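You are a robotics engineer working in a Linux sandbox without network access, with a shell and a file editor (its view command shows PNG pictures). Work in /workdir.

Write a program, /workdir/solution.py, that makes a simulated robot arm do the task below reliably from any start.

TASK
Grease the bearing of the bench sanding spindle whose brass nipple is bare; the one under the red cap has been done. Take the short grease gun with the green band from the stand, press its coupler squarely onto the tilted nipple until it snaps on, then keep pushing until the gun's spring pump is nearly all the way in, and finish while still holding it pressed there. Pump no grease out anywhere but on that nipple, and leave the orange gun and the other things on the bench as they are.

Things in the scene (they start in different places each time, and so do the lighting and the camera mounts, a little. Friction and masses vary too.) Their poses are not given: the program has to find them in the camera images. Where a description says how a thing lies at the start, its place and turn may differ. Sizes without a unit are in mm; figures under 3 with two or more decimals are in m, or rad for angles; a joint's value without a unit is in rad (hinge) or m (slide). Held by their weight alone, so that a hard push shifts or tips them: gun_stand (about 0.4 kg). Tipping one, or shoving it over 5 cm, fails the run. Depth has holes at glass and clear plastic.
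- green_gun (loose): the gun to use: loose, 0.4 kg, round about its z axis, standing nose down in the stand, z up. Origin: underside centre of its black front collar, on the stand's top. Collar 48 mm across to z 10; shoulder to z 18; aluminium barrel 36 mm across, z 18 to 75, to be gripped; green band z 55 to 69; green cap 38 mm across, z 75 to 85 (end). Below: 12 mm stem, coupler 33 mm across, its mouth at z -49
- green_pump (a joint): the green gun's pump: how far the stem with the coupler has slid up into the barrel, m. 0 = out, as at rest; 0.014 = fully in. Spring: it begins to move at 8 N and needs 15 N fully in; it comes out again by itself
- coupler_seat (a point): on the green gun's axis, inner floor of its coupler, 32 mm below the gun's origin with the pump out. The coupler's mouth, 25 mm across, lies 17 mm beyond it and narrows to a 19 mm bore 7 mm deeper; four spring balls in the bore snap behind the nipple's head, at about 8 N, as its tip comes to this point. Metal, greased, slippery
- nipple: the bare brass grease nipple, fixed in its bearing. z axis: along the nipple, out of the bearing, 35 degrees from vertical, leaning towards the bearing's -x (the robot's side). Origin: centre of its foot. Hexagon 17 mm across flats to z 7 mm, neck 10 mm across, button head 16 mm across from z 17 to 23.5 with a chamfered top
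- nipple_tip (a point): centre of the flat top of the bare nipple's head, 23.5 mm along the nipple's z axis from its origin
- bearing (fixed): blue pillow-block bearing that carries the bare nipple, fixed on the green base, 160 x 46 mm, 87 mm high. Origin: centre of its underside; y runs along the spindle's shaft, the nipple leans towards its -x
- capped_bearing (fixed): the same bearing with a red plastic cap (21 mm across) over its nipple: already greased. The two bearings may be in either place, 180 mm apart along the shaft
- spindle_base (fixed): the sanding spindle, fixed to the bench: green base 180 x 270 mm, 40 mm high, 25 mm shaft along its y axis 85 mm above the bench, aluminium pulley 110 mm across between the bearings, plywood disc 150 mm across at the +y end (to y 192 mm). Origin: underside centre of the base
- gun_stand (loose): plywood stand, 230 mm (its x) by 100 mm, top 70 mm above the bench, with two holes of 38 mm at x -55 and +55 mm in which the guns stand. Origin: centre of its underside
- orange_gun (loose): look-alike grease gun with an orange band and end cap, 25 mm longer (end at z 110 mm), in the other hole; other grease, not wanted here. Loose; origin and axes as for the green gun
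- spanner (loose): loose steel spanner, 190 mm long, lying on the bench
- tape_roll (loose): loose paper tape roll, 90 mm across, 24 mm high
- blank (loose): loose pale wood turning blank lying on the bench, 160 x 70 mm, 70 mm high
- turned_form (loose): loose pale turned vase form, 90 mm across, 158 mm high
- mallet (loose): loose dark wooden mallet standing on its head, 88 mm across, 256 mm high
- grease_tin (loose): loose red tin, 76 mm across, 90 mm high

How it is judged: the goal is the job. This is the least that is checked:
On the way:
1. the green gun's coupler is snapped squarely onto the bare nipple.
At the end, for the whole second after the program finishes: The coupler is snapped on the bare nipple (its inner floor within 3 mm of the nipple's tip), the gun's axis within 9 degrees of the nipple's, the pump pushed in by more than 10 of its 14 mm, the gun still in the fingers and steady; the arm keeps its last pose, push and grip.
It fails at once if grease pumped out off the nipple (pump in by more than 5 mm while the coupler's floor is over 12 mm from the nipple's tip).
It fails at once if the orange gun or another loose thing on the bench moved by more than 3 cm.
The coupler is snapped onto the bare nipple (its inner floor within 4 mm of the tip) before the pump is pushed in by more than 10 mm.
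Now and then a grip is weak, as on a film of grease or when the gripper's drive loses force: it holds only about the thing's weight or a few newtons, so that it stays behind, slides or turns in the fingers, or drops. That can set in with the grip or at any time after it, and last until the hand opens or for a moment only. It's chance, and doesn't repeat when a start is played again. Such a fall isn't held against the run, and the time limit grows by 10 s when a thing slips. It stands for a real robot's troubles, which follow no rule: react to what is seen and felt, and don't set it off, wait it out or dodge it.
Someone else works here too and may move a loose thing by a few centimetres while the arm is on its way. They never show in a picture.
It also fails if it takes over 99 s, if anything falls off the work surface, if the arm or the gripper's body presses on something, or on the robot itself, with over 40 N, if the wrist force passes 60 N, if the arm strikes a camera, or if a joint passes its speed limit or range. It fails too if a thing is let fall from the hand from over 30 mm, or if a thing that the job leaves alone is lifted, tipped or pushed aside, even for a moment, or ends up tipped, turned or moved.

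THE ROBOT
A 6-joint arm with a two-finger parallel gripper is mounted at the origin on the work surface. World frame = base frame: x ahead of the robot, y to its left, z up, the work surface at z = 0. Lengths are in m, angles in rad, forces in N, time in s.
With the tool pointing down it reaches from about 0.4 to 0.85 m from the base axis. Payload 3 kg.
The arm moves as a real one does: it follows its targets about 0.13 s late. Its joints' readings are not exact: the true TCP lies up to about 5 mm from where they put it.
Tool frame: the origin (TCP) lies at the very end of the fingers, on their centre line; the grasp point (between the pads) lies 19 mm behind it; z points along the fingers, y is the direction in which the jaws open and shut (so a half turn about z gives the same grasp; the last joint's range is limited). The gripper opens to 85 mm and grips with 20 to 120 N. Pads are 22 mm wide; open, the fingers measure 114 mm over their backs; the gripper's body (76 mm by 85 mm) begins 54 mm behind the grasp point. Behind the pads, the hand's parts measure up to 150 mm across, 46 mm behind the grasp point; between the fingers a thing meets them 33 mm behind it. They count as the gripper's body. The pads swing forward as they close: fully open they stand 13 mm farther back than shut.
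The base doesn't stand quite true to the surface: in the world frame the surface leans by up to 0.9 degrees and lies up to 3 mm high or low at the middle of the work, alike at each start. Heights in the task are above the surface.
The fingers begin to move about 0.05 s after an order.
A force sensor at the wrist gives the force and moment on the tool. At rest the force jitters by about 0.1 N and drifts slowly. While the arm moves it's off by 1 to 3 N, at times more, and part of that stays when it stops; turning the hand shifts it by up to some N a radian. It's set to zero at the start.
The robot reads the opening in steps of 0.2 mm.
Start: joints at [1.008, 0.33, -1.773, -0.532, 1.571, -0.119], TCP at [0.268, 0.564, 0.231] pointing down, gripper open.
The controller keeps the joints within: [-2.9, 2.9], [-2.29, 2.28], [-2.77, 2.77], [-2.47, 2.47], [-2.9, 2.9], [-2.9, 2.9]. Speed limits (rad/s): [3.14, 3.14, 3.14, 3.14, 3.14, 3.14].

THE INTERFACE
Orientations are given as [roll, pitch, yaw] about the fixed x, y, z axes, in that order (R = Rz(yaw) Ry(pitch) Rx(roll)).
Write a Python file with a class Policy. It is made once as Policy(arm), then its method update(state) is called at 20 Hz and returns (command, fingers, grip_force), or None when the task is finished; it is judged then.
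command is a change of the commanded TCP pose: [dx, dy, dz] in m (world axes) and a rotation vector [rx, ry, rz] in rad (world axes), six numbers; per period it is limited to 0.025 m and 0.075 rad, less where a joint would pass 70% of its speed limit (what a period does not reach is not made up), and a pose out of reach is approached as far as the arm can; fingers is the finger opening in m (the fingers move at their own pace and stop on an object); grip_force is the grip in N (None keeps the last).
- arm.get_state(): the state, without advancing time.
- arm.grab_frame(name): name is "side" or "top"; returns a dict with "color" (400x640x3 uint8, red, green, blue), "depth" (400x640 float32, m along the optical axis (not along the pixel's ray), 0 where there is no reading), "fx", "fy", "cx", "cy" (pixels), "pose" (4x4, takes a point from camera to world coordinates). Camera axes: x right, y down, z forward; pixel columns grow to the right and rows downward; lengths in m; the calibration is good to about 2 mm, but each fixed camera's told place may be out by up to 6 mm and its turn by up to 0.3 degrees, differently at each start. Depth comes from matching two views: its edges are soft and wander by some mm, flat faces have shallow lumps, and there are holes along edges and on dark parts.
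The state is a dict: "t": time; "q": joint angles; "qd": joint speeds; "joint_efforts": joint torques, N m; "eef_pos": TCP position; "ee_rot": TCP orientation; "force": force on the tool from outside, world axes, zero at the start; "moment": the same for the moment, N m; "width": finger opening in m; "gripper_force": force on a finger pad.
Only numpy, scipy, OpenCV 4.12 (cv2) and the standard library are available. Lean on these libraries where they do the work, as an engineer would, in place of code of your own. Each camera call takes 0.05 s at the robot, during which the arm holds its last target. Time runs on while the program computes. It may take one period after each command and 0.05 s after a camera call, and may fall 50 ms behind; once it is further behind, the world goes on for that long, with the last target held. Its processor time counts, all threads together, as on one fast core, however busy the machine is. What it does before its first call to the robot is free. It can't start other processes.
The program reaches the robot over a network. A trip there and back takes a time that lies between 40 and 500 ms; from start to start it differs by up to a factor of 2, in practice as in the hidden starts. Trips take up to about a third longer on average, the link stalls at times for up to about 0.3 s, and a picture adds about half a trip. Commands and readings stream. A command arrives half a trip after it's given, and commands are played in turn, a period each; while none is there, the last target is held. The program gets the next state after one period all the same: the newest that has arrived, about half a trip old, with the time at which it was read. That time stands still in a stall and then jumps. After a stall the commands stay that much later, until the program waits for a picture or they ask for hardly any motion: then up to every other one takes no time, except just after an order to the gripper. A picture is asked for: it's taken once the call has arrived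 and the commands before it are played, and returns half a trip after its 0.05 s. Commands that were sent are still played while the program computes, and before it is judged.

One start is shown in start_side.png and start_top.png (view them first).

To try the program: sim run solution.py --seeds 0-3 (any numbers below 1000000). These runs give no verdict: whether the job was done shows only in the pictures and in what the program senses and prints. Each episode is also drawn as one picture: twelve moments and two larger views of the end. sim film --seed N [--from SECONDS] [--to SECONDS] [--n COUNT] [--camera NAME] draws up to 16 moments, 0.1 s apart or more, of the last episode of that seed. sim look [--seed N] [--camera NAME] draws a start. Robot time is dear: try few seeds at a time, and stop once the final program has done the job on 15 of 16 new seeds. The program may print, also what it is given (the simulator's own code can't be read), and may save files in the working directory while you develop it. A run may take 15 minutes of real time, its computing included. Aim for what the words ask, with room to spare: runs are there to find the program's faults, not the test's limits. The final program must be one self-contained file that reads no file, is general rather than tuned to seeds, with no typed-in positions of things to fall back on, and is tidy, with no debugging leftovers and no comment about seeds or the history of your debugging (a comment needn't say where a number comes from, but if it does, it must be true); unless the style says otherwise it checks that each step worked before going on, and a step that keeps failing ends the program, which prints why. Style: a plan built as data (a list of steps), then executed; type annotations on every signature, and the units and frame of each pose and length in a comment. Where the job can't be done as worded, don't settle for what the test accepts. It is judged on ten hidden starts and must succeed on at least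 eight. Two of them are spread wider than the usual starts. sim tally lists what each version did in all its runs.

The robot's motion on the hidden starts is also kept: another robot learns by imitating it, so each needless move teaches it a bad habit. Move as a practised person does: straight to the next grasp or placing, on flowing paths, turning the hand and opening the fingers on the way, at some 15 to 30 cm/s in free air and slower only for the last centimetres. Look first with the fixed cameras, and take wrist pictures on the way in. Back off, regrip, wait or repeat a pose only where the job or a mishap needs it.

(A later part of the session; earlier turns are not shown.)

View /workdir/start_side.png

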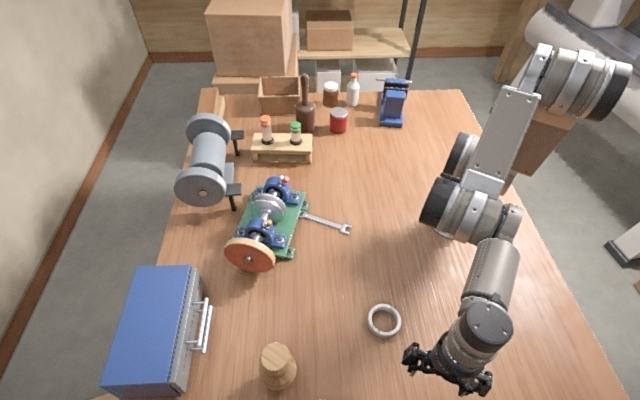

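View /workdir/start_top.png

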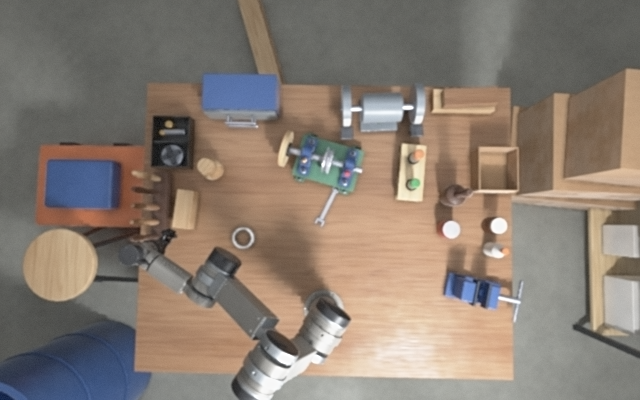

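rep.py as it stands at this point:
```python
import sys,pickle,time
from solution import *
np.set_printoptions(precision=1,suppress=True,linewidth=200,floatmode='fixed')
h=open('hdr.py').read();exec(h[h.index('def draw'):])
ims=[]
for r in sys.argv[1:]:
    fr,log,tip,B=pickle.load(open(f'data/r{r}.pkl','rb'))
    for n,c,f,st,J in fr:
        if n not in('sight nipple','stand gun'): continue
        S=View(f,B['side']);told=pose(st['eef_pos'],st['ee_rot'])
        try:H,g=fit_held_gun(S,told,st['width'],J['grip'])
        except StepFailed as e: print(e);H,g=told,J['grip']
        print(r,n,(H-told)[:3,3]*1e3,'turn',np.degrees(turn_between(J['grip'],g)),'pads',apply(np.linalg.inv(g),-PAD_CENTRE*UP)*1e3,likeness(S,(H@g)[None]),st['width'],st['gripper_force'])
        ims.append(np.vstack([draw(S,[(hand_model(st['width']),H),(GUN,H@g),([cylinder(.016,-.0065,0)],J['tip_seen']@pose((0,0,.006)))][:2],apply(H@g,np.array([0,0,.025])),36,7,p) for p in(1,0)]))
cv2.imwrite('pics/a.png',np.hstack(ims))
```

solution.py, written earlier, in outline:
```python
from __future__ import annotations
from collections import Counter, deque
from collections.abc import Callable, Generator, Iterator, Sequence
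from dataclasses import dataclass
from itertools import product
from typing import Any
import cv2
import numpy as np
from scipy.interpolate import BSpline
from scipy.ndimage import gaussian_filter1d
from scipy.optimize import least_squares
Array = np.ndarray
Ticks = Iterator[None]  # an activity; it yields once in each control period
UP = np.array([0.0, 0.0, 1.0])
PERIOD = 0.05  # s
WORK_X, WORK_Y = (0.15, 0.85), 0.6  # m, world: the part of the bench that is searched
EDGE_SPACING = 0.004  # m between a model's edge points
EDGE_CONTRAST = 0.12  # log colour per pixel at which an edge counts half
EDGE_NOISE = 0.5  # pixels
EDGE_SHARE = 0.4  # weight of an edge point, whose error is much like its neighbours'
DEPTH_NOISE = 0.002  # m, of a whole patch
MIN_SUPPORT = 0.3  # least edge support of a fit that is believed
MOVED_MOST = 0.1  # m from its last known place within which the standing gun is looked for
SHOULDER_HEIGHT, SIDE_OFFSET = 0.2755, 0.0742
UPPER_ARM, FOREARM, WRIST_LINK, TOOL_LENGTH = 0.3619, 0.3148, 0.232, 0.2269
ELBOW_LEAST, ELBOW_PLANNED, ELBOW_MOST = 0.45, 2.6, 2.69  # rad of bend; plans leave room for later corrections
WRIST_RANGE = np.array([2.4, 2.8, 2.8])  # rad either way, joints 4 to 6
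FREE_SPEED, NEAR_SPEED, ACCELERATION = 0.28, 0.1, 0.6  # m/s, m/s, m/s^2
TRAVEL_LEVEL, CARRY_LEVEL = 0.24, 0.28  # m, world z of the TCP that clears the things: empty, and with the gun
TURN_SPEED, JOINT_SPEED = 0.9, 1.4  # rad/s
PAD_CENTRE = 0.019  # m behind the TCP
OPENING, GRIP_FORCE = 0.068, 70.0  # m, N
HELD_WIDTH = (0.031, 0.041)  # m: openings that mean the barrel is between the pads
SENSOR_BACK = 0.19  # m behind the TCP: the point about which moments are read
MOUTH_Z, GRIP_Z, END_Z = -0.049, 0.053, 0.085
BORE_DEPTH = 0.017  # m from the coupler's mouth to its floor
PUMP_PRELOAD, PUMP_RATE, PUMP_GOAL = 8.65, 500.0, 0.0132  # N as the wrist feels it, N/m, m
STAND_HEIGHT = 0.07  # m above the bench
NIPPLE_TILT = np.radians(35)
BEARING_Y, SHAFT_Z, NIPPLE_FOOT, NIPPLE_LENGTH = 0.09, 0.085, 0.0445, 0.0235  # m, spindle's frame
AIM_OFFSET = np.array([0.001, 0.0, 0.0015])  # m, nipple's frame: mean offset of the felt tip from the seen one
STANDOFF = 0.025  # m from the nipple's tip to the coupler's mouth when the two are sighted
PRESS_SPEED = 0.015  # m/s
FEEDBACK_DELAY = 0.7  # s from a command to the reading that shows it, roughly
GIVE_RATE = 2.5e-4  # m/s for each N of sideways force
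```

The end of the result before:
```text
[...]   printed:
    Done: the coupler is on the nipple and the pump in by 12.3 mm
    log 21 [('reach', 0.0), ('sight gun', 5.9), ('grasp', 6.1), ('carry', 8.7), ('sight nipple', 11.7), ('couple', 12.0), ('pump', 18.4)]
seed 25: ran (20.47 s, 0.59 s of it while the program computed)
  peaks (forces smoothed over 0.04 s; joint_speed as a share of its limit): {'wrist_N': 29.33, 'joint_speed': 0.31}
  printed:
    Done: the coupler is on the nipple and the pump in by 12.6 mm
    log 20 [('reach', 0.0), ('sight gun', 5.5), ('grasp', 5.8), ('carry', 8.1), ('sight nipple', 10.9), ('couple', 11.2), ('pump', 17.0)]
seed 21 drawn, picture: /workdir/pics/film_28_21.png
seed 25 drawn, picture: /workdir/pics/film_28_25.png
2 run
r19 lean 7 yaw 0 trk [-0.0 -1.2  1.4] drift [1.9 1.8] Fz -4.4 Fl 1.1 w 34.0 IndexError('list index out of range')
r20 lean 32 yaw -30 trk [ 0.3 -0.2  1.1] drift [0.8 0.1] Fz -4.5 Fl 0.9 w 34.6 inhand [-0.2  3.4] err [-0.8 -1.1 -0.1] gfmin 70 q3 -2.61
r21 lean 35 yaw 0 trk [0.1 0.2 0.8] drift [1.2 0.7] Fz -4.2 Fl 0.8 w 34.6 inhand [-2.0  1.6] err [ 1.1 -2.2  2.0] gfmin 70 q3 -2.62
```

```bash
cd /workdir && python3 - <<'E'
import pickle
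from solution import *
np.set_printoptions(precision=1,suppress=True,linewidth=200)
fr,log,tips,B=pickle.load(open('data/r20.pkl','rb'))
for l in log:
    if l[0]=='pump' or np.linalg.norm(l[3]['force'])>14:
        ax=l[4][:3,2]; print(l[0],round(l[3]['t'],2),round((l[1][:3,3]-l[4][:3,3])@ax*1e3,1),round((l[3]['eef_pos']-l[4][:3,3])@ax*1e3,1),np.array(l[3]['force'])@l[4][:3,:3])
E
python3 rep.py 19
```

View /workdir/pics/film_26_17.png

```text
grasp 8.0 -41.3 -40.5 [11.1  2.6 24.8]
grasp 8.04 -41.3 -40.6 [12.4  4.9 26.4]
carry 8.09 -40.5 -40.6 [12.5  5.1 26.5]
carry 8.14 -39.6 -40.6 [12.4  4.9 26.4]
carry 8.21 -37.2 -40.6 [12.4  5.  26.8]
carry 8.25 -33.2 -40.5 [12.3  4.7 26.6]
carry 8.28 -29.0 -40.6 [12.4  4.7 26.6]
carry 8.28 -24.9 -40.6 [12.4  4.7 26.6]
carry 8.28 -20.7 -40.6 [12.4  4.7 26.6]
carry 8.28 -16.5 -40.6 [12.4  4.7 26.6]
carry 8.28 -12.3 -40.6 [12.4  4.7 26.6]
carry 8.55 -7.2 -40.5 [12.3  4.7 26.8]
carry 8.56 -0.9 -40.6 [12.2  4.8 26.4]
carry 8.61 6.7 -40.6 [12.3  4.8 26.7]
carry 8.66 15.4 -40.5 [12.6  5.  26.7]
carry 8.75 25.4 -40.6 [12.4  4.9 26.4]
pump 17.01 69.7 73.4 [-3.4 -2.8 -3.9]
pump 17.06 69.0 73.1 [-3.6 -2.6 -3.5]
pump 17.11 68.2 72.9 [-3.6 -2.9 -4. ]
pump 17.12 67.5 72.8 [-3.6 -3.1 -3.7]
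pump 17.17 66.7 72.6 [-3.4 -3.  -3.9]
pump 17.22 66.0 72.4 [-3.4 -3.1 -4.2]
pump 17.29 65.2 72.0 [-3.2 -3.5 -4.7]
pump 17.33 64.5 71.8 [-3.6 -3.3 -4.5]
pump 17.33 63.7 71.8 [-3.6 -3.3 -4.5]
pump 17.38 63.0 71.6 [-3.5 -3.3 -4.6]
pump 17.43 62.2 71.3 [-4.  -2.9 -4.1]
pump 17.55 61.5 70.2 [-5.1 -3.   6.6]
pump 17.6 60.7 69.5 [-5.  -3.7  6.9]
pump 17.66 60.0 68.7 [-4.9 -4.   7. ]
pump 17.71 59.2 67.9 [-5.  -4.2  7.5]
pump 17.73 58.5 67.7 [-5.  -4.1  7.6]
pump 17.79 58.1 66.7 [-4.6 -4.5  8. ]
pump 17.84 58.1 66.0 [-4.9 -4.4  8.6]
pump 17.91 58.1 65.0 [-4.9 -4.5  9.1]
pump 17.96 58.1 64.3 [-4.8 -4.5  9.6]
pump 18.01 58.1 63.5 [-4.9 -4.6 10. ]
pump 18.06 58.1 62.8 [-4.5 -5.1 10.2]
pump 18.09 58.1 62.3 [-4.7 -4.8 10.9]
pump 18.14 58.1 61.6 [-4.9 -5.3 11. ]
pump 18.2 58.1 60.7 [-4.5 -5.4 11.1]
pump 18.25 58.1 60.0 [-4.4 -5.5 11.4]
pump 18.31 58.1 59.5 [-4.4 -6.  11.7]
pump 18.36 58.1 59.2 [-4.5 -6.  12. ]
pump 18.39 58.1 59.1 [-4.3 -6.  11.9]
pump 18.44 58.1 59.0 [-4.6 -5.8 11.8]
pump 18.5 58.1 58.9 [-4.5 -6.  12.1]
pump 18.55 58.1 58.9 [-4.5 -6.  12.3]
pump 18.57 58.1 58.9 [-4.4 -6.  12. ]
pump 18.62 58.1 58.9 [-4.6 -5.7 12.3]
pump 18.67 58.1 58.9 [-4.6 -5.9 12.1]
pump 18.76 58.1 58.9 [-4.3 -5.8 12.2]
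pump 18.81 58.1 58.9 [-4.6 -6.  12.1]
pump 18.86 58.1 58.9 [-4.4 -5.9 11.9]
19 sight nipple [-2.8 -1.9  8.6] turn [-0.0  4.9 -0.0] pads [ 5.1 -0.0 52.0] [1.3] 0.033998 69.6388292312622
```

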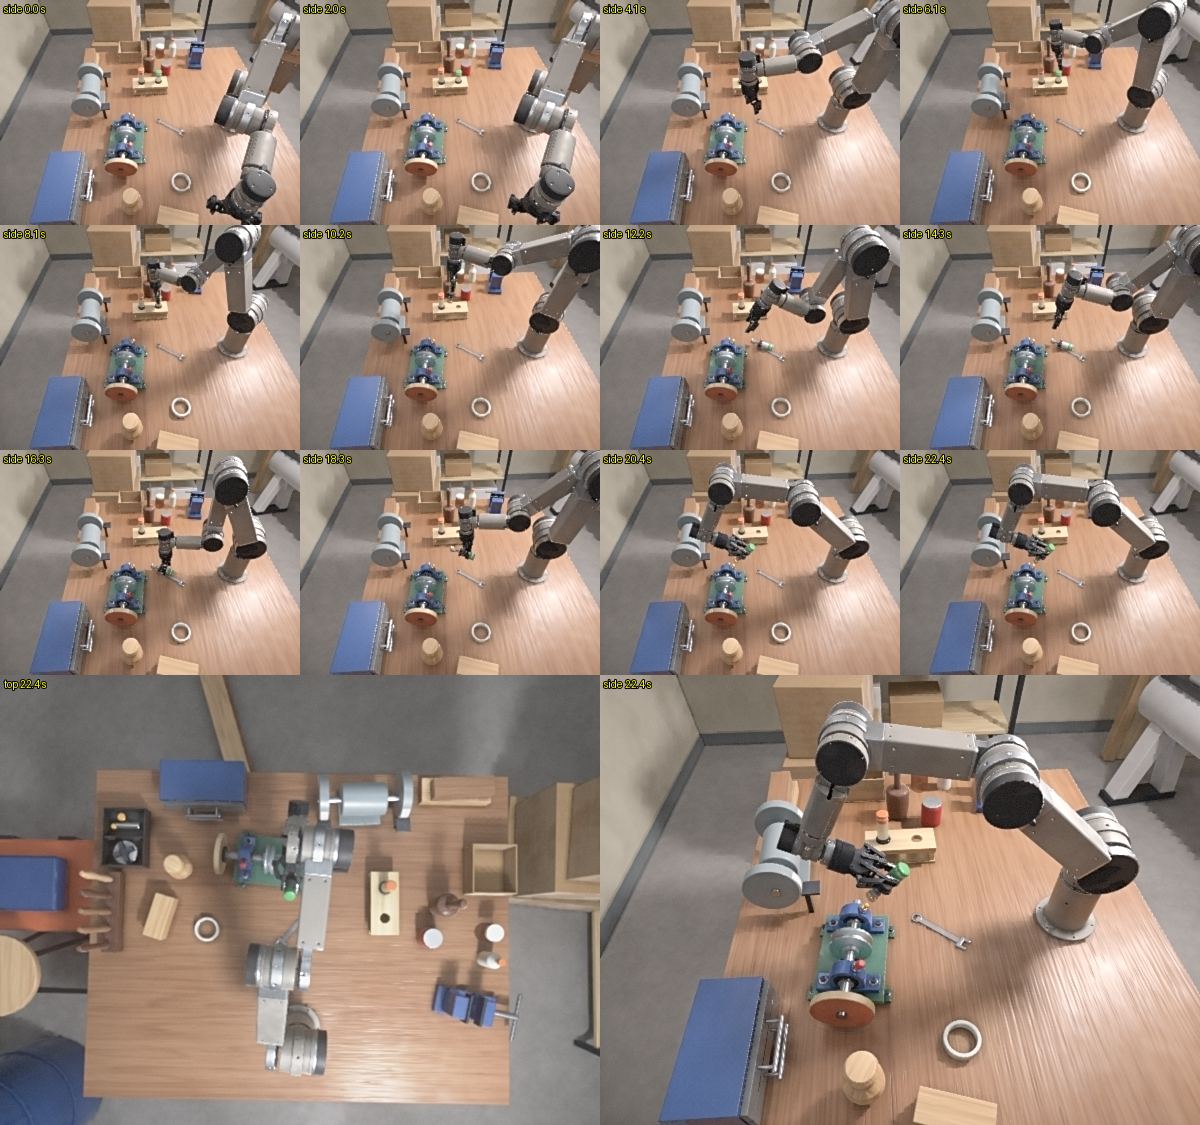

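```bash
cd /workdir && python3 - <<'E'
import pickle
from solution import *
np.set_printoptions(precision=1,suppress=True,linewidth=200)
for r in range(22):
    fr,log,tips,B=pickle.load(open(f'data/r{r}.pkl','rb'))
    G=[l for l in log if l[0] in('grasp','carry')]
    if not G: continue
    g0=G[0][5];k=[i for i,l in enumerate(G) if l[3]['width']<.06][0];f0=np.mean([l[3]['force'] for l in G[k-3:k]],0)
    F=np.array([l[3]['force']-f0 for l in G[k:k+25]]); i=np.argmax(np.linalg.norm(F,axis=1))
    try: g1=[l for l in log if l[0]=='couple'][0][5]; p=apply(np.linalg.inv(g1),np.array([0,0,-.019]))*1e3
    except: p=None
    print(r,f'lean {np.degrees(np.arctan2(-g0[0,2],-g0[2,2])):.0f}',F[i],p)
for r in (20,21):
    fr,log,tips,B=pickle.load(open(f'data/r{r}.pkl','rb'))
    G=[l for l in log if l[0] in('grasp','carry')];k=[i for i,l in enumerate(G) if l[3]['width']<.06][0]
    for l in G[k-12:k+22]: print(l[0],round(l[3]['t'],2),l[3]['eef_pos']*1e3,round(l[3]['width']*1e3,1),round(l[3]['gripper_force']),np.array(l[3]['force']),np.array(l[3]['moment'])*10)
E
```

```text
0 lean -0 [-2.  -4.   6.3] [-2.8  0.  55.6]
1 lean 7 [-3.7  3.  15.2] [ 2.4 -0.  56.9]
2 lean -0 [-2.4  1.5  7.3] [-3.4  0.  55.8]
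3 lean 15 [-5.7 -5.9  5.3] [ 1. -0. 62.]
4 lean 15 [-3.  -0.6 14.1] [-1.8 -0.  61.6]
5 lean -0 [-5.   2.7 10.5] [-0.  -0.  57.1]
6 lean 32 [-7.2  0.9 23.2] [-2.4  0.  50.7]
7 lean 12 [5.9 7.9 9.5] [-0.7 -0.  50.3]
8 lean -0 [-5.2 -0.1  9. ] [ 1.5  0.  55.2]
9 lean -0 [-7.4  3.4 18.3] [-0.3 -0.  53.4]
10 lean 18 [-3.6  0.8 10.1] [ 0.1  0.  55.4]
11 lean 10 [-0.2  5.3 21.1] [ 0.5  0.  57.4]
12 lean -0 [-3.3  2.9 14.2] [ 0.5  0.  52.3]
13 lean -0 [-0.  -1.4 16.1] None
14 lean 10 [-2.9  1.9 11.2] [ 1.2  0.  53.8]
15 lean 12 [-2.4  0.8 20.3] [-2.  -0.  54.2]
16 lean -0 [-3.8 -1.7 15.6] [ 7.3 -0.  64.8]
17 lean 7 [ 3.5 -2.4 16.2] None
18 lean -0 [-2.1  1.3  9. ] [ 1.2  0.  54.2]
19 lean 7 [ 3.2 -1.7 17.2] None
20 lean 32 [-4.7  4.9 29.2] [ 0.6  0.  55.7]
21 lean 35 [-0.6  4.4 15.9] [-1.1 -0.  53.2]
grasp 7.22 [ 417.6 -394.5  162.3] 68.0 0 [1.2 0.3 1.3] [-1.8 -3.   0. ]
grasp 7.22 [ 417.6 -394.5  162.3] 68.0 0 [1.2 0.3 1.3] [-1.8 -3.   0. ]
grasp 7.22 [ 417.6 -394.5  162.3] 68.0 0 [1.2 0.3 1.3] [-1.8 -3.   0. ]
grasp 7.22 [ 417.6 -394.5  162.3] 68.0 0 [1.2 0.3 1.3] [-1.8 -3.   0. ]
grasp 7.42 [ 417.7 -394.   133.5] 68.0 0 [-0.5  0.4  0.1] [-1.9 -3.2  0. ]
grasp 7.46 [ 417.7 -394.   128.7] 68.0 0 [-0.5  0.8  0.2] [-2.  -3.2 -0. ]
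grasp 7.51 [ 417.8 -394.   123.3] 68.0 0 [ 0.1  0.8 -0.2] [-2.  -3.2  0.1]
grasp 7.61 [ 418.1 -392.9  116.2] 68.0 0 [ 0.1  0.4 -0.4] [-1.8 -3.2 -0. ]
grasp 7.63 [ 418.3 -392.7  115.3] 68.0 0 [-0.2  0.8 -0.3] [-1.8 -3.1 -0. ]
grasp 7.63 [ 418.3 -392.7  115.3] 68.0 0 [-0.2  0.8 -0.3] [-1.8 -3.1 -0. ]
grasp 7.68 [ 418.7 -392.4  113.2] 68.0 0 [ 0.2  0.8 -0. ] [-1.9 -3.1  0. ]
grasp 7.73 [ 418.9 -392.1  111. ] 68.0 0 [-0.2  0.6 -0.2] [-1.9 -3.2  0.1]
grasp 7.85 [ 419.1 -391.5  107.9] 56.2 0 [-0.1  0.6 -0.2] [-2.  -3.2  0. ]
grasp 7.9 [ 419.2 -391.3  107.5] 48.7 0 [-0.1  0.6  0.4] [-1.9 -3.2 -0. ]
grasp 7.95 [ 419.2 -391.2  107.3] 41.1 0 [-0.   0.5  0.2] [-1.9 -3.2  0. ]
grasp 8.0 [ 419.6 -391.5  107.6] 34.6 69 [-5.1  3.3 26.6] [15.2 27.2 -1.4]
grasp 8.04 [ 419.5 -391.5  107.6] 34.6 69 [-4.8  5.6 28.6] [20.3 27.4 -3.8]
carry 8.09 [ 419.6 -391.5  107.6] 34.6 69 [-4.7  5.7 28.8] [20.5 27.5 -3.8]
carry 8.14 [ 419.5 -391.5  107.5] 34.6 69 [-4.8  5.5 28.7] [20.2 27.7 -3.7]
carry 8.21 [ 419.6 -391.5  107.6] 34.6 69 [-5.   5.6 29. ] [20.1 27.8 -3.7]
carry 8.25 [ 419.6 -391.5  107.6] 34.6 69 [-5.1  5.3 28.7] [20.1 27.8 -3.6]
carry 8.28 [ 419.6 -391.5  107.6] 34.6 69 [-5.   5.4 28.8] [20.1 27.8 -3.6]
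carry 8.28 [ 419.6 -391.5  107.6] 34.6 69 [-5.   5.4 28.8] [20.1 27.8 -3.6]
carry 8.28 [ 419.6 -391.5  107.6] 34.6 69 [-5.   5.4 28.8] [20.1 27.8 -3.6]
carry 8.28 [ 419.6 -391.5  107.6] 34.6 69 [-5.   5.4 28.8] [20.1 27.8 -3.6]
carry 8.28 [ 419.6 -391.5  107.6] 34.6 69 [-5.   5.4 28.8] [20.1 27.8 -3.6]
carry 8.55 [ 419.6 -391.5  107.6] 34.6 69 [-5.1  5.4 28.9] [20.1 27.8 -3.6]
carry 8.56 [ 419.6 -391.5  107.6] 34.6 69 [-5.   5.5 28.5] [20.1 27.8 -3.7]
carry 8.61 [ 419.5 -391.5  107.5] 34.6 69 [-5.1  5.5 28.8] [20.1 27.8 -3.7]
carry 8.66 [ 419.5 -391.5  107.6] 34.6 69 [-4.8  5.6 29. ] [20.1 27.8 -3.6]
carry 8.75 [ 419.6 -391.5  107.6] 34.6 69 [-4.8  5.5 28.6] [20.1 27.8 -3.6]
carry 8.81 [ 419.7 -391.6  107.9] 34.6 70 [ 0.3  0.3 -3.9] [-4.1 -7.4 -0.1]
carry 8.86 [ 419.5 -391.5  108.9] 34.6 70 [ 0.5  0.4 -3.7] [-3.8 -6.3  0. ]
carry 8.9 [ 419.3 -391.3  110.1] 34.6 70 [ 0.2  0.3 -3.5] [-3.8 -6.2  0.1]
grasp 7.82 [ 598.4 -328.5  169.2] 68.0 0 [-1.3 -0.6  0.2] [ 0.2 -3.7  0.2]
grasp 7.86 [ 598.4 -328.8  162.5] 68.0 0 [-0.2 -0.9  1. ] [ 0.2 -3.9  0.4]
grasp 7.91 [ 598.4 -328.9  153.8] 68.0 0 [-0.4 -0.1  0.1] [ 0.2 -4.2  0.3]
grasp 7.96 [ 598.3 -329.   145.4] 68.0 0 [-0.7 -0.2 -0.5] [ 0.3 -4.3  0.3]
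grasp 8.01 [ 598.2 -328.9  137.8] 68.0 0 [-0.8 -0.6 -0.4] [ 0.3 -4.3  0.3]
grasp 8.06 [ 598.1 -328.9  131.3] 68.0 0 [-0.7 -1.2 -0.9] [ 0.3 -4.2  0.2]
grasp 8.11 [ 598.1 -328.9  125.7] 68.0 0 [-0.9 -0.4 -0.8] [ 0.3 -4.2  0.3]
grasp 8.16 [ 598.1 -329.   120.5] 68.0 0 [-0.3  0.  -0.4] [ 0.3 -4.2  0.3]
grasp 8.21 [ 598.1 -328.9  115.9] 68.0 0 [-0.2 -0.6 -0.7] [ 0.3 -4.3  0.4]
grasp 8.26 [ 598.1 -328.9  112.3] 68.0 0 [-0.5 -0.8 -0.7] [ 0.2 -4.3  0.3]
grasp 8.31 [ 598.1 -328.9  109.9] 67.4 0 [-0.6 -0.9 -0.9] [ 0.3 -4.3  0.3]
grasp 8.36 [ 598.1 -328.9  108.4] 60.9 0 [-0.7 -1.2 -0.7] [ 0.3 -4.3  0.3]
grasp 8.39 [ 598.2 -329.   107.9] 56.2 0 [-0.6 -0.9 -0.3] [ 0.4 -4.2  0.4]
grasp 8.44 [ 598.2 -329.   107.6] 48.7 0 [-0.8 -0.8 -0.3] [ 0.3 -4.2  0.3]
grasp 8.49 [ 598.3 -329.   107.4] 41.1 0 [-1.1 -1.  -0.1] [ 0.3 -4.1  0.3]
grasp 8.58 [ 598.4 -328.9  107.5] 34.6 69 [0.6 1.  8.2] [ 1.2  1.6 -1.5]
grasp 8.63 [ 598.4 -328.9  107.6] 34.6 69 [0.6 1.2 8.7] [ 1.5  2.2 -1.9]
carry 8.68 [ 598.4 -328.9  107.5] 34.6 69 [0.6 1.  8.7] [ 1.3  2.2 -1.8]
carry 8.68 [ 598.4 -328.9  107.5] 34.6 69 [0.7 1.  8.8] [ 1.8  2.1 -2. ]
carry 8.73 [ 598.4 -328.9  107.5] 34.6 69 [0.6 1.2 9. ] [ 1.9  2.2 -1.9]
carry 8.78 [ 598.4 -329.   107.5] 34.6 69 [0.8 1.  8.7] [ 1.8  2.1 -1.9]
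carry 8.89 [ 598.4 -329.   107.6] 34.6 69 [0.9 1.  8.8] [ 1.7  2.1 -1.9]
carry 8.94 [ 598.4 -328.9  107.5] 34.6 69 [0.6 1.  8.7] [ 1.7  2.2 -1.9]
carry 8.96 [ 598.4 -329.   107.6] 34.6 69 [0.7 1.2 8.9] [ 1.8  2.1 -1.9]
carry 9.0 [ 598.4 -328.9  107.5] 34.6 69 [0.9 1.1 8.8] [ 1.7  2.1 -1.9]
carry 9.05 [ 598.4 -328.9  107.6] 34.6 69 [0.9 1.2 8.7] [ 1.7  2.2 -1.9]
carry 9.1 [ 598.4 -329.   107.5] 34.6 69 [0.7 0.9 8.7] [ 1.7  2.1 -1.9]
carry 9.17 [ 598.4 -328.9  107.5] 34.6 69 [0.7 1.  8.6] [ 1.7  2.1 -1.9]
carry 9.22 [ 598.4 -329.   107.6] 34.6 69 [0.8 1.2 8.8] [ 1.7  2.2 -1.9]
carry 9.27 [ 598.5 -329.   107.5] 34.6 70 [-1.1  3.4 15.1] [ 4.4 11.6 -4.3]
carry 9.32 [ 599.1 -329.5  107.8] 34.6 70 [-0.4 -1.  -3.8] [ 0.1 -8.4  0.4]
carry 9.37 [ 599.1 -329.5  109.1] 34.6 70 [-1.  -0.3 -5.1] [ 0.3 -8.4  0.3]
carry 9.44 [ 599.2 -329.5  113.2] 34.6 70 [-0.5 -0.9 -3.7] [ 0.1 -7.7  0.4]
carry 9.49 [ 598.8 -329.3  115.8] 34.6 70 [-0.3 -0.7 -4.5] [ 0.2 -8.5  0.3]
```

```bash
cd /workdir && md5sum solution.py && sim run solution.py --seeds 100-103
```

```text
593a0f32d410c6596fcd6e4a35ae4d2d  solution.py
seed 100: ran (19.67 s, 0.45 s of it while the program computed)
  peaks (forces smoothed over 0.04 s; joint_speed as a share of its limit): {'wrist_N': 14.1, 'joint_speed': 0.4}
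  printed:
    Done: the coupler is on the nipple and the pump in by 12.1 mm
seed 101: ran (23.19 s, 0.48 s of it while the program computed)
  peaks (forces smoothed over 0.04 s; joint_speed as a share of its limit): {'wrist_N': 13.56, 'joint_speed': 0.33}
  printed:
    Done: the coupler is on the nipple and the pump in by 12.9 mm
seed 102: ran (19.99 s, 0.63 s of it while the program computed)
  peaks (forces smoothed over 0.04 s; joint_speed as a share of its limit): {'wrist_N': 11.49, 'joint_speed': 0.44}
  printed:
    Done: the coupler is on the nipple and the pump in by 12.3 mm
seed 103: ran (20.57 s, 0.51 s of it while the program computed)
  peaks (forces smoothed over 0.04 s; joint_speed as a share of its limit): {'wrist_N': 15.17, 'joint_speed': 0.44}
  printed:
    Done: the coupler is on the nipple and the pump in by 12.4 mm
seed 100 drawn, picture: /workdir/pics/film_32_100.png
seed 101 drawn, picture: /workdir/pics/film_32_101.png
seed 102 drawn, picture: /workdir/pics/film_32_102.png
seed 103 drawn, picture: /workdir/pics/film_32_103.png
4 run
```

View /workdir/pics/film_32_101.png

```bash
cd /workdir && sim run solution.py --seeds 104-107; sim tally | tail -3
```

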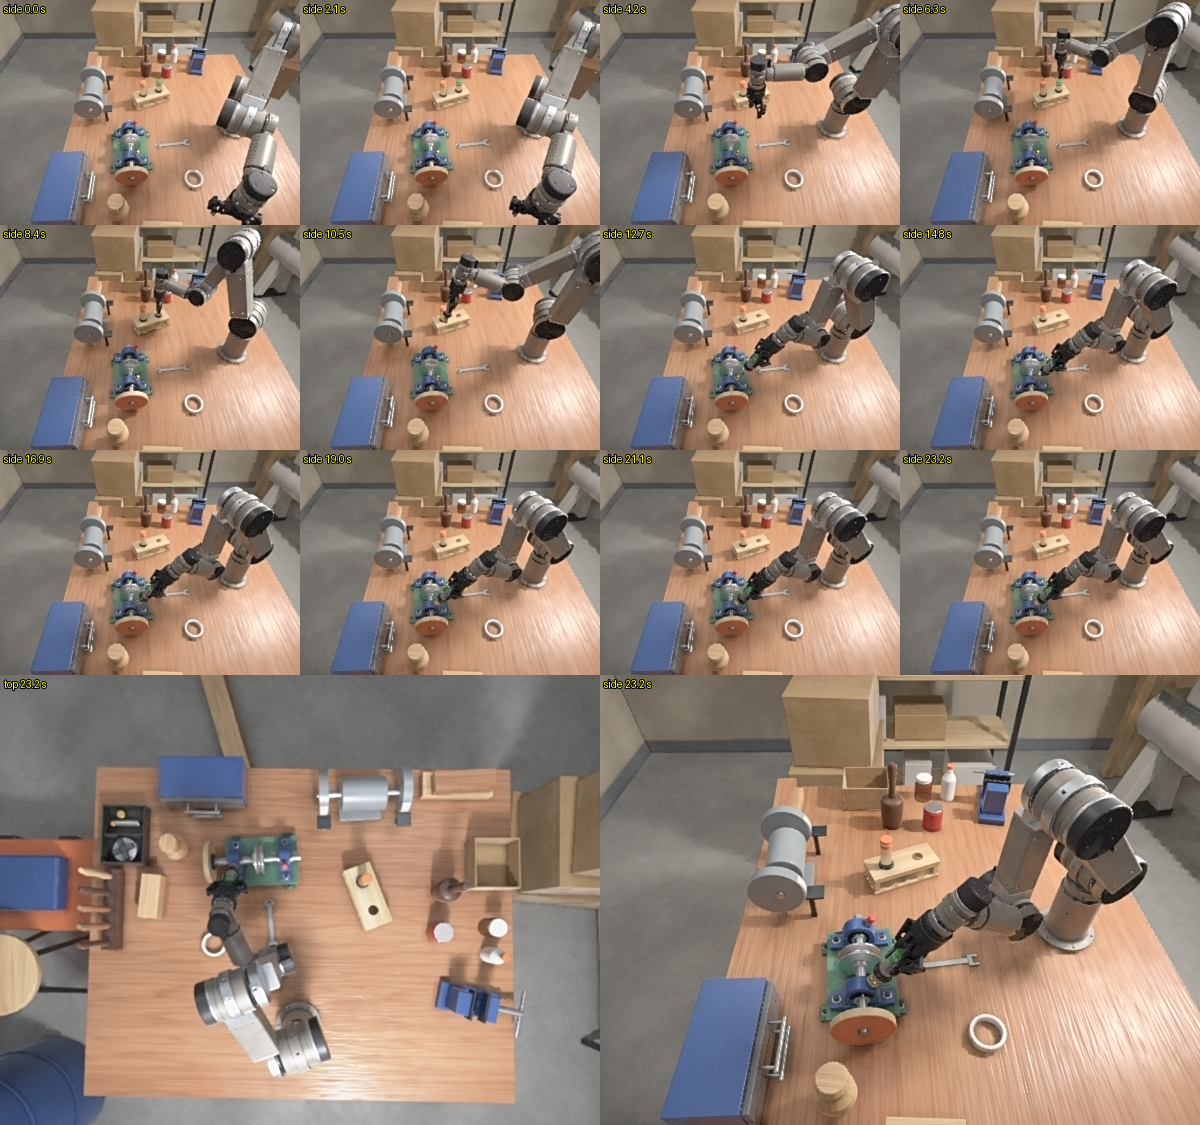

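```text
seed 104: ran (20.93 s, 0.61 s of it while the program computed)
  peaks (forces smoothed over 0.04 s; joint_speed as a share of its limit): {'wrist_N': 16.83, 'joint_speed': 0.31}
  printed:
    Done: the coupler is on the nipple and the pump in by 12.1 mm
seed 105: ran (23.62 s, 0.68 s of it while the program computed)
  peaks (forces smoothed over 0.04 s; joint_speed as a share of its limit): {'wrist_N': 12.19, 'joint_speed': 0.26}
  printed:
    Done: the coupler is on the nipple and the pump in by 12.2 mm
seed 106: ran (20.55 s, 0.78 s of it while the program computed)
  peaks (forces smoothed over 0.04 s; joint_speed as a share of its limit): {'wrist_N': 12.17, 'joint_speed': 0.44}
  printed:
    Done: the coupler is on the nipple and the pump in by 12.4 mm
seed 107: ran (21.04 s, 0.71 s of it while the program computed)
  peaks (forces smoothed over 0.04 s; joint_speed as a share of its limit): {'wrist_N': 13.02, 'joint_speed': 0.37}
  printed:
    Done: the coupler is on the nipple and the pump in by 12.4 mm
seed 104 drawn, picture: /workdir/pics/film_36_104.png
seed 105 drawn, picture: /workdir/pics/film_36_105.png
seed 106 drawn, picture: /workdir/pics/film_36_106.png
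seed 107 drawn, picture: /workdir/pics/film_36_107.png
4 run
version 13, f_drop.py: 1 runs, on seeds 17; peak wrist force 12 N, highest fall 172 mm, largest shift of a thing to be left alone 9 mm
version 14, dbg.py: 2 runs, on seeds 21,25; peak wrist force 29 N, highest fall 0 mm, largest shift of a thing to be left alone 2 mm
version 15, solution.py as it stands: 8 runs, on seeds 100-107; peak wrist force 17 N, highest fall 0 mm, largest shift of a thing to be left alone 4 mm
```

```bash
cd /workdir && sim run solution.py --seeds 108-111 | grep -v drawn
```

```text
seed 108: ran (22.98 s, 0.95 s of it while the program computed)
  peaks (forces smoothed over 0.04 s; joint_speed as a share of its limit): {'wrist_N': 15.16, 'joint_speed': 0.4}
  printed:
    Done: the coupler is on the nipple and the pump in by 12.6 mm
seed 109: ran (20.0 s, 0.87 s of it while the program computed)
  peaks (forces smoothed over 0.04 s; joint_speed as a share of its limit): {'wrist_N': 18.75, 'joint_speed': 0.4}
  printed:
    Done: the coupler is on the nipple and the pump in by 12.5 mm
seed 110: ran (23.32 s, 0.65 s of it while the program computed)
  peaks (forces smoothed over 0.04 s; joint_speed as a share of its limit): {'wrist_N': 11.12, 'joint_speed': 0.36}
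  printed:
    Done: the coupler is on the nipple and the pump in by 12.5 mm
seed 111: ran (20.27 s, 0.98 s of it while the program computed)
  peaks (forces smoothed over 0.04 s; joint_speed as a share of its limit): {'wrist_N': 13.58, 'joint_speed': 0.44}
  printed:
    Done: the coupler is on the nipple and the pump in by 12.5 mm
4 run
```

```bash
cd /workdir && sim run solution.py --seeds 112-115 | grep -v drawn; sim tally | tail -2; python3 - <<'E'
import cv2,glob,numpy as np,os
T=[]
for s in range(100,116):
    f=max(glob.glob(f'pics/film_*_{s}.png'),key=os.path.getmtime); im=cv2.imread(f)[675:,600:]
    c=cv2.resize(im[120:400,150:430],(400,400),interpolation=cv2.INTER_CUBIC); cv2.putText(c,str(s),(5,22),0,.7,(0,255,255),2); T.append(c)
cv2.imwrite('pics/ends.png',np.vstack([np.hstack(T[i:i+4]) for i in range(0,16,4)]))
E
```

View /workdir/pics/ends.png

```text
seed 112: ran (22.55 s, 0.42 s of it while the program computed)
  peaks (forces smoothed over 0.04 s; joint_speed as a share of its limit): {'wrist_N': 19.61, 'joint_speed': 0.32}
  printed:
    Done: the coupler is on the nipple and the pump in by 12.3 mm
seed 113: ran (22.03 s, 0.72 s of it while the program computed)
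  peaks (forces smoothed over 0.04 s; joint_speed as a share of its limit): {'wrist_N': 16.28, 'joint_speed': 0.33}
  printed:
    Done: the coupler is on the nipple and the pump in by 12.3 mm
seed 114: ran (22.74 s, 0.51 s of it while the program computed)
  peaks (forces smoothed over 0.04 s; joint_speed as a share of its limit): {'wrist_N': 15.66, 'joint_speed': 0.42}
  printed:
    Done: the coupler is on the nipple and the pump in by 12.0 mm
seed 115: ran (21.32 s, 0.72 s of it while the program computed)
  peaks (forces smoothed over 0.04 s; joint_speed as a share of its limit): {'wrist_N': 13.0, 'joint_speed': 0.35}
  printed:
    Done: the coupler is on the nipple and the pump in by 12.1 mm
4 run
version 14, dbg.py: 2 runs, on seeds 21,25; peak wrist force 29 N, highest fall 0 mm, largest shift of a thing to be left alone 2 mm
version 15, solution.py as it stands: 16 runs, on seeds 100-115; peak wrist force 20 N, highest fall 0 mm, largest shift of a thing to be left alone 4 mm
```

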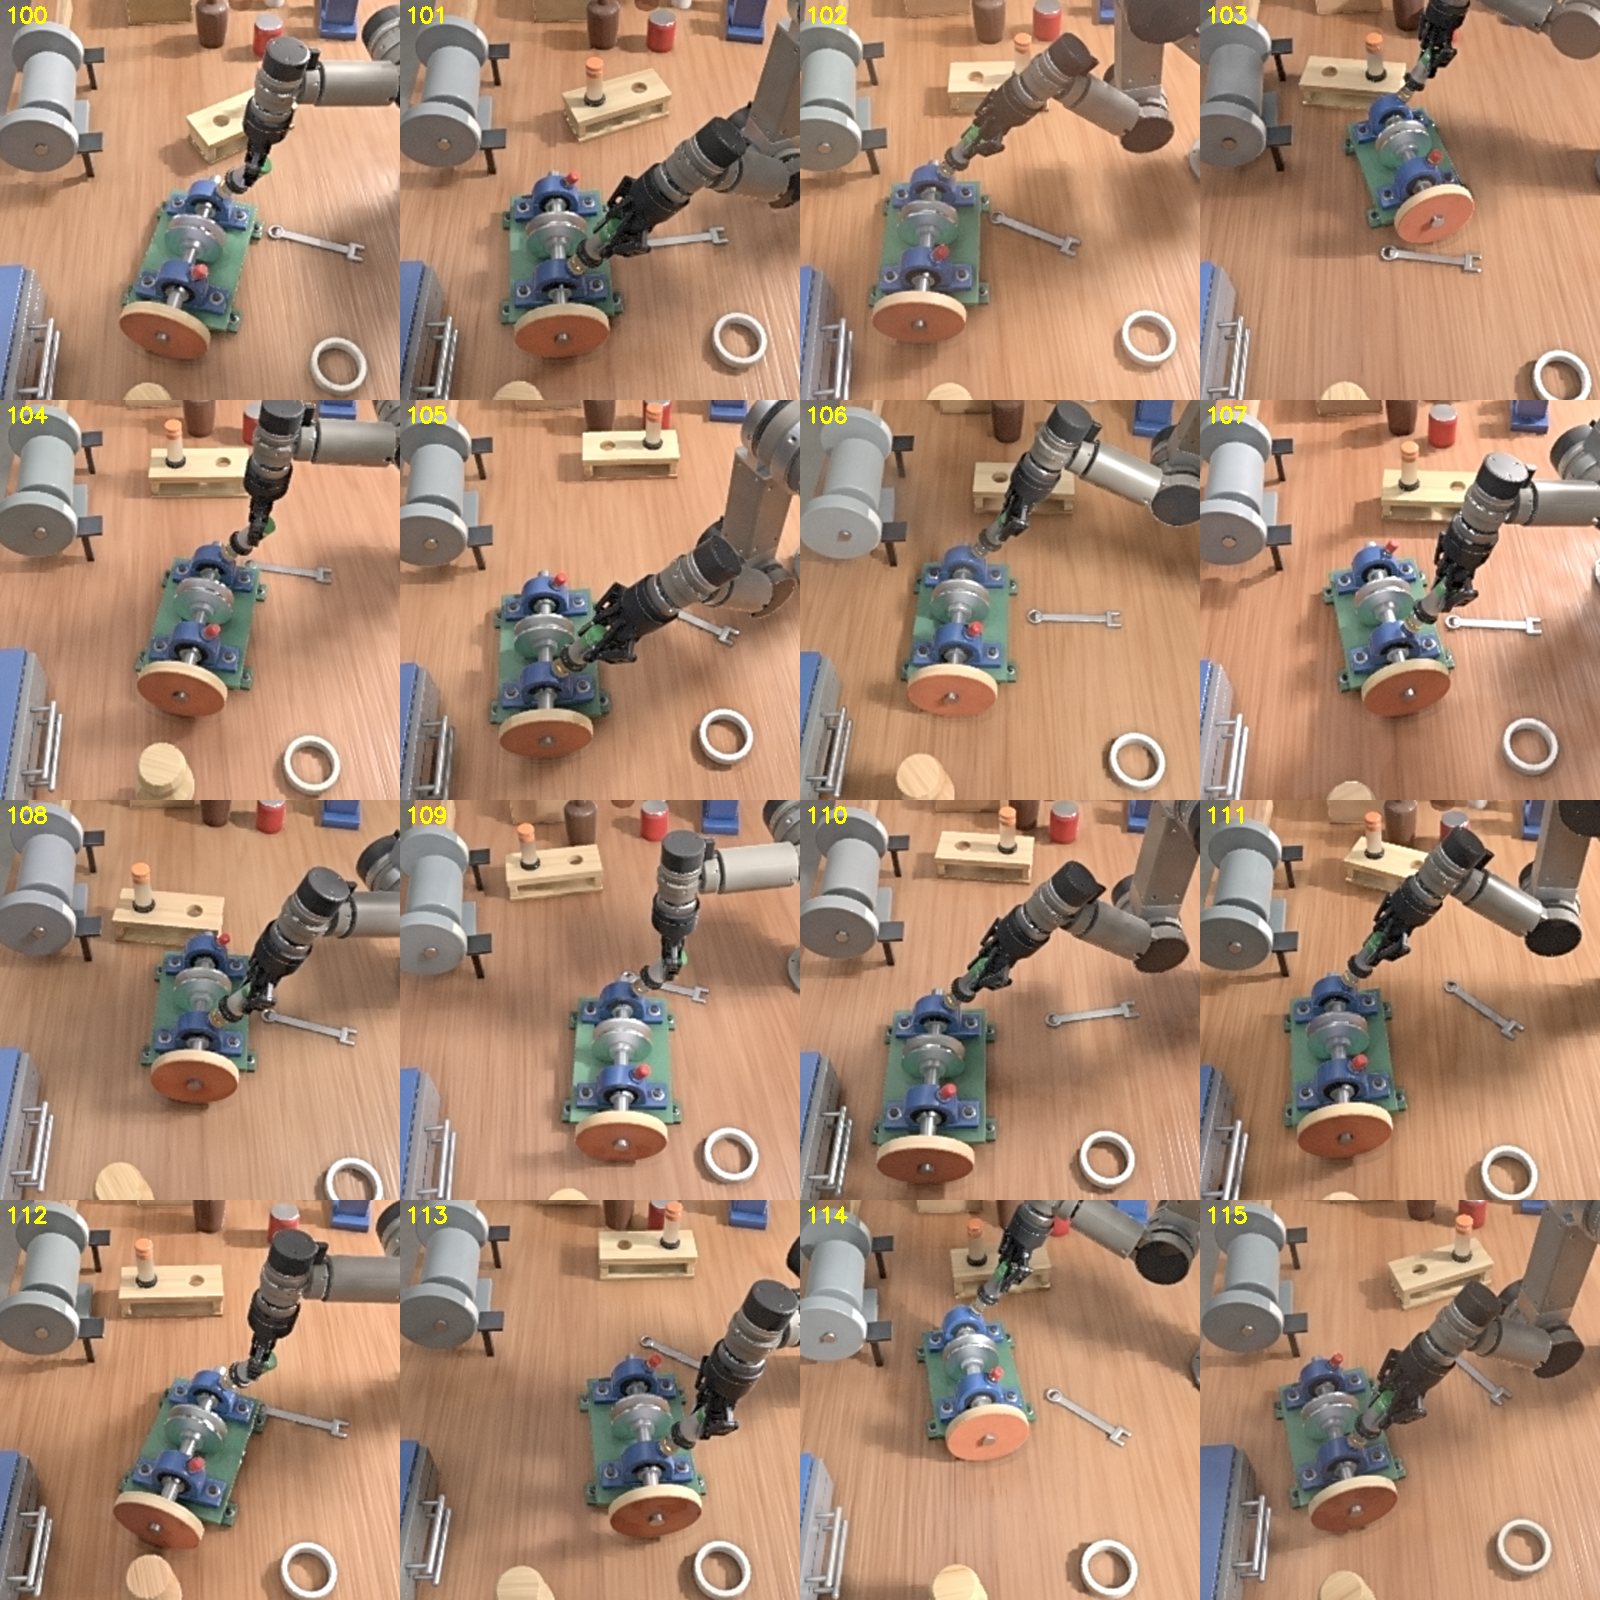

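```bash
cd /workdir && md5sum solution.py; python3 -m pyflakes solution.py; grep -n -i "seed\|debug\|open(\|pickle\|todo" solution.py; grep -n "print(" solution.py; python3 - <<'E'
import ast
for n in ast.walk(ast.parse(open('solution.py').read())):
    if isinstance(n,ast.FunctionDef):
        a=n.args.args+n.args.kwonlyargs+([n.args.vararg] if n.args.vararg else [])
        if n.returns is None or any(x.annotation is None and x.arg!='self' for x in a): print('unannotated',n.name)
E
```

```text
593a0f32d410c6596fcd6e4a35ae4d2d  solution.py
949:                    print(f"Done: the coupler is on the nipple and the pump in by {1000 * np.mean(strokes):.1f} mm")
1071:                print(f"{step.name}: {failure}")
1075:                    print(f"Stopped: the step '{step.name}' cannot be completed")
```

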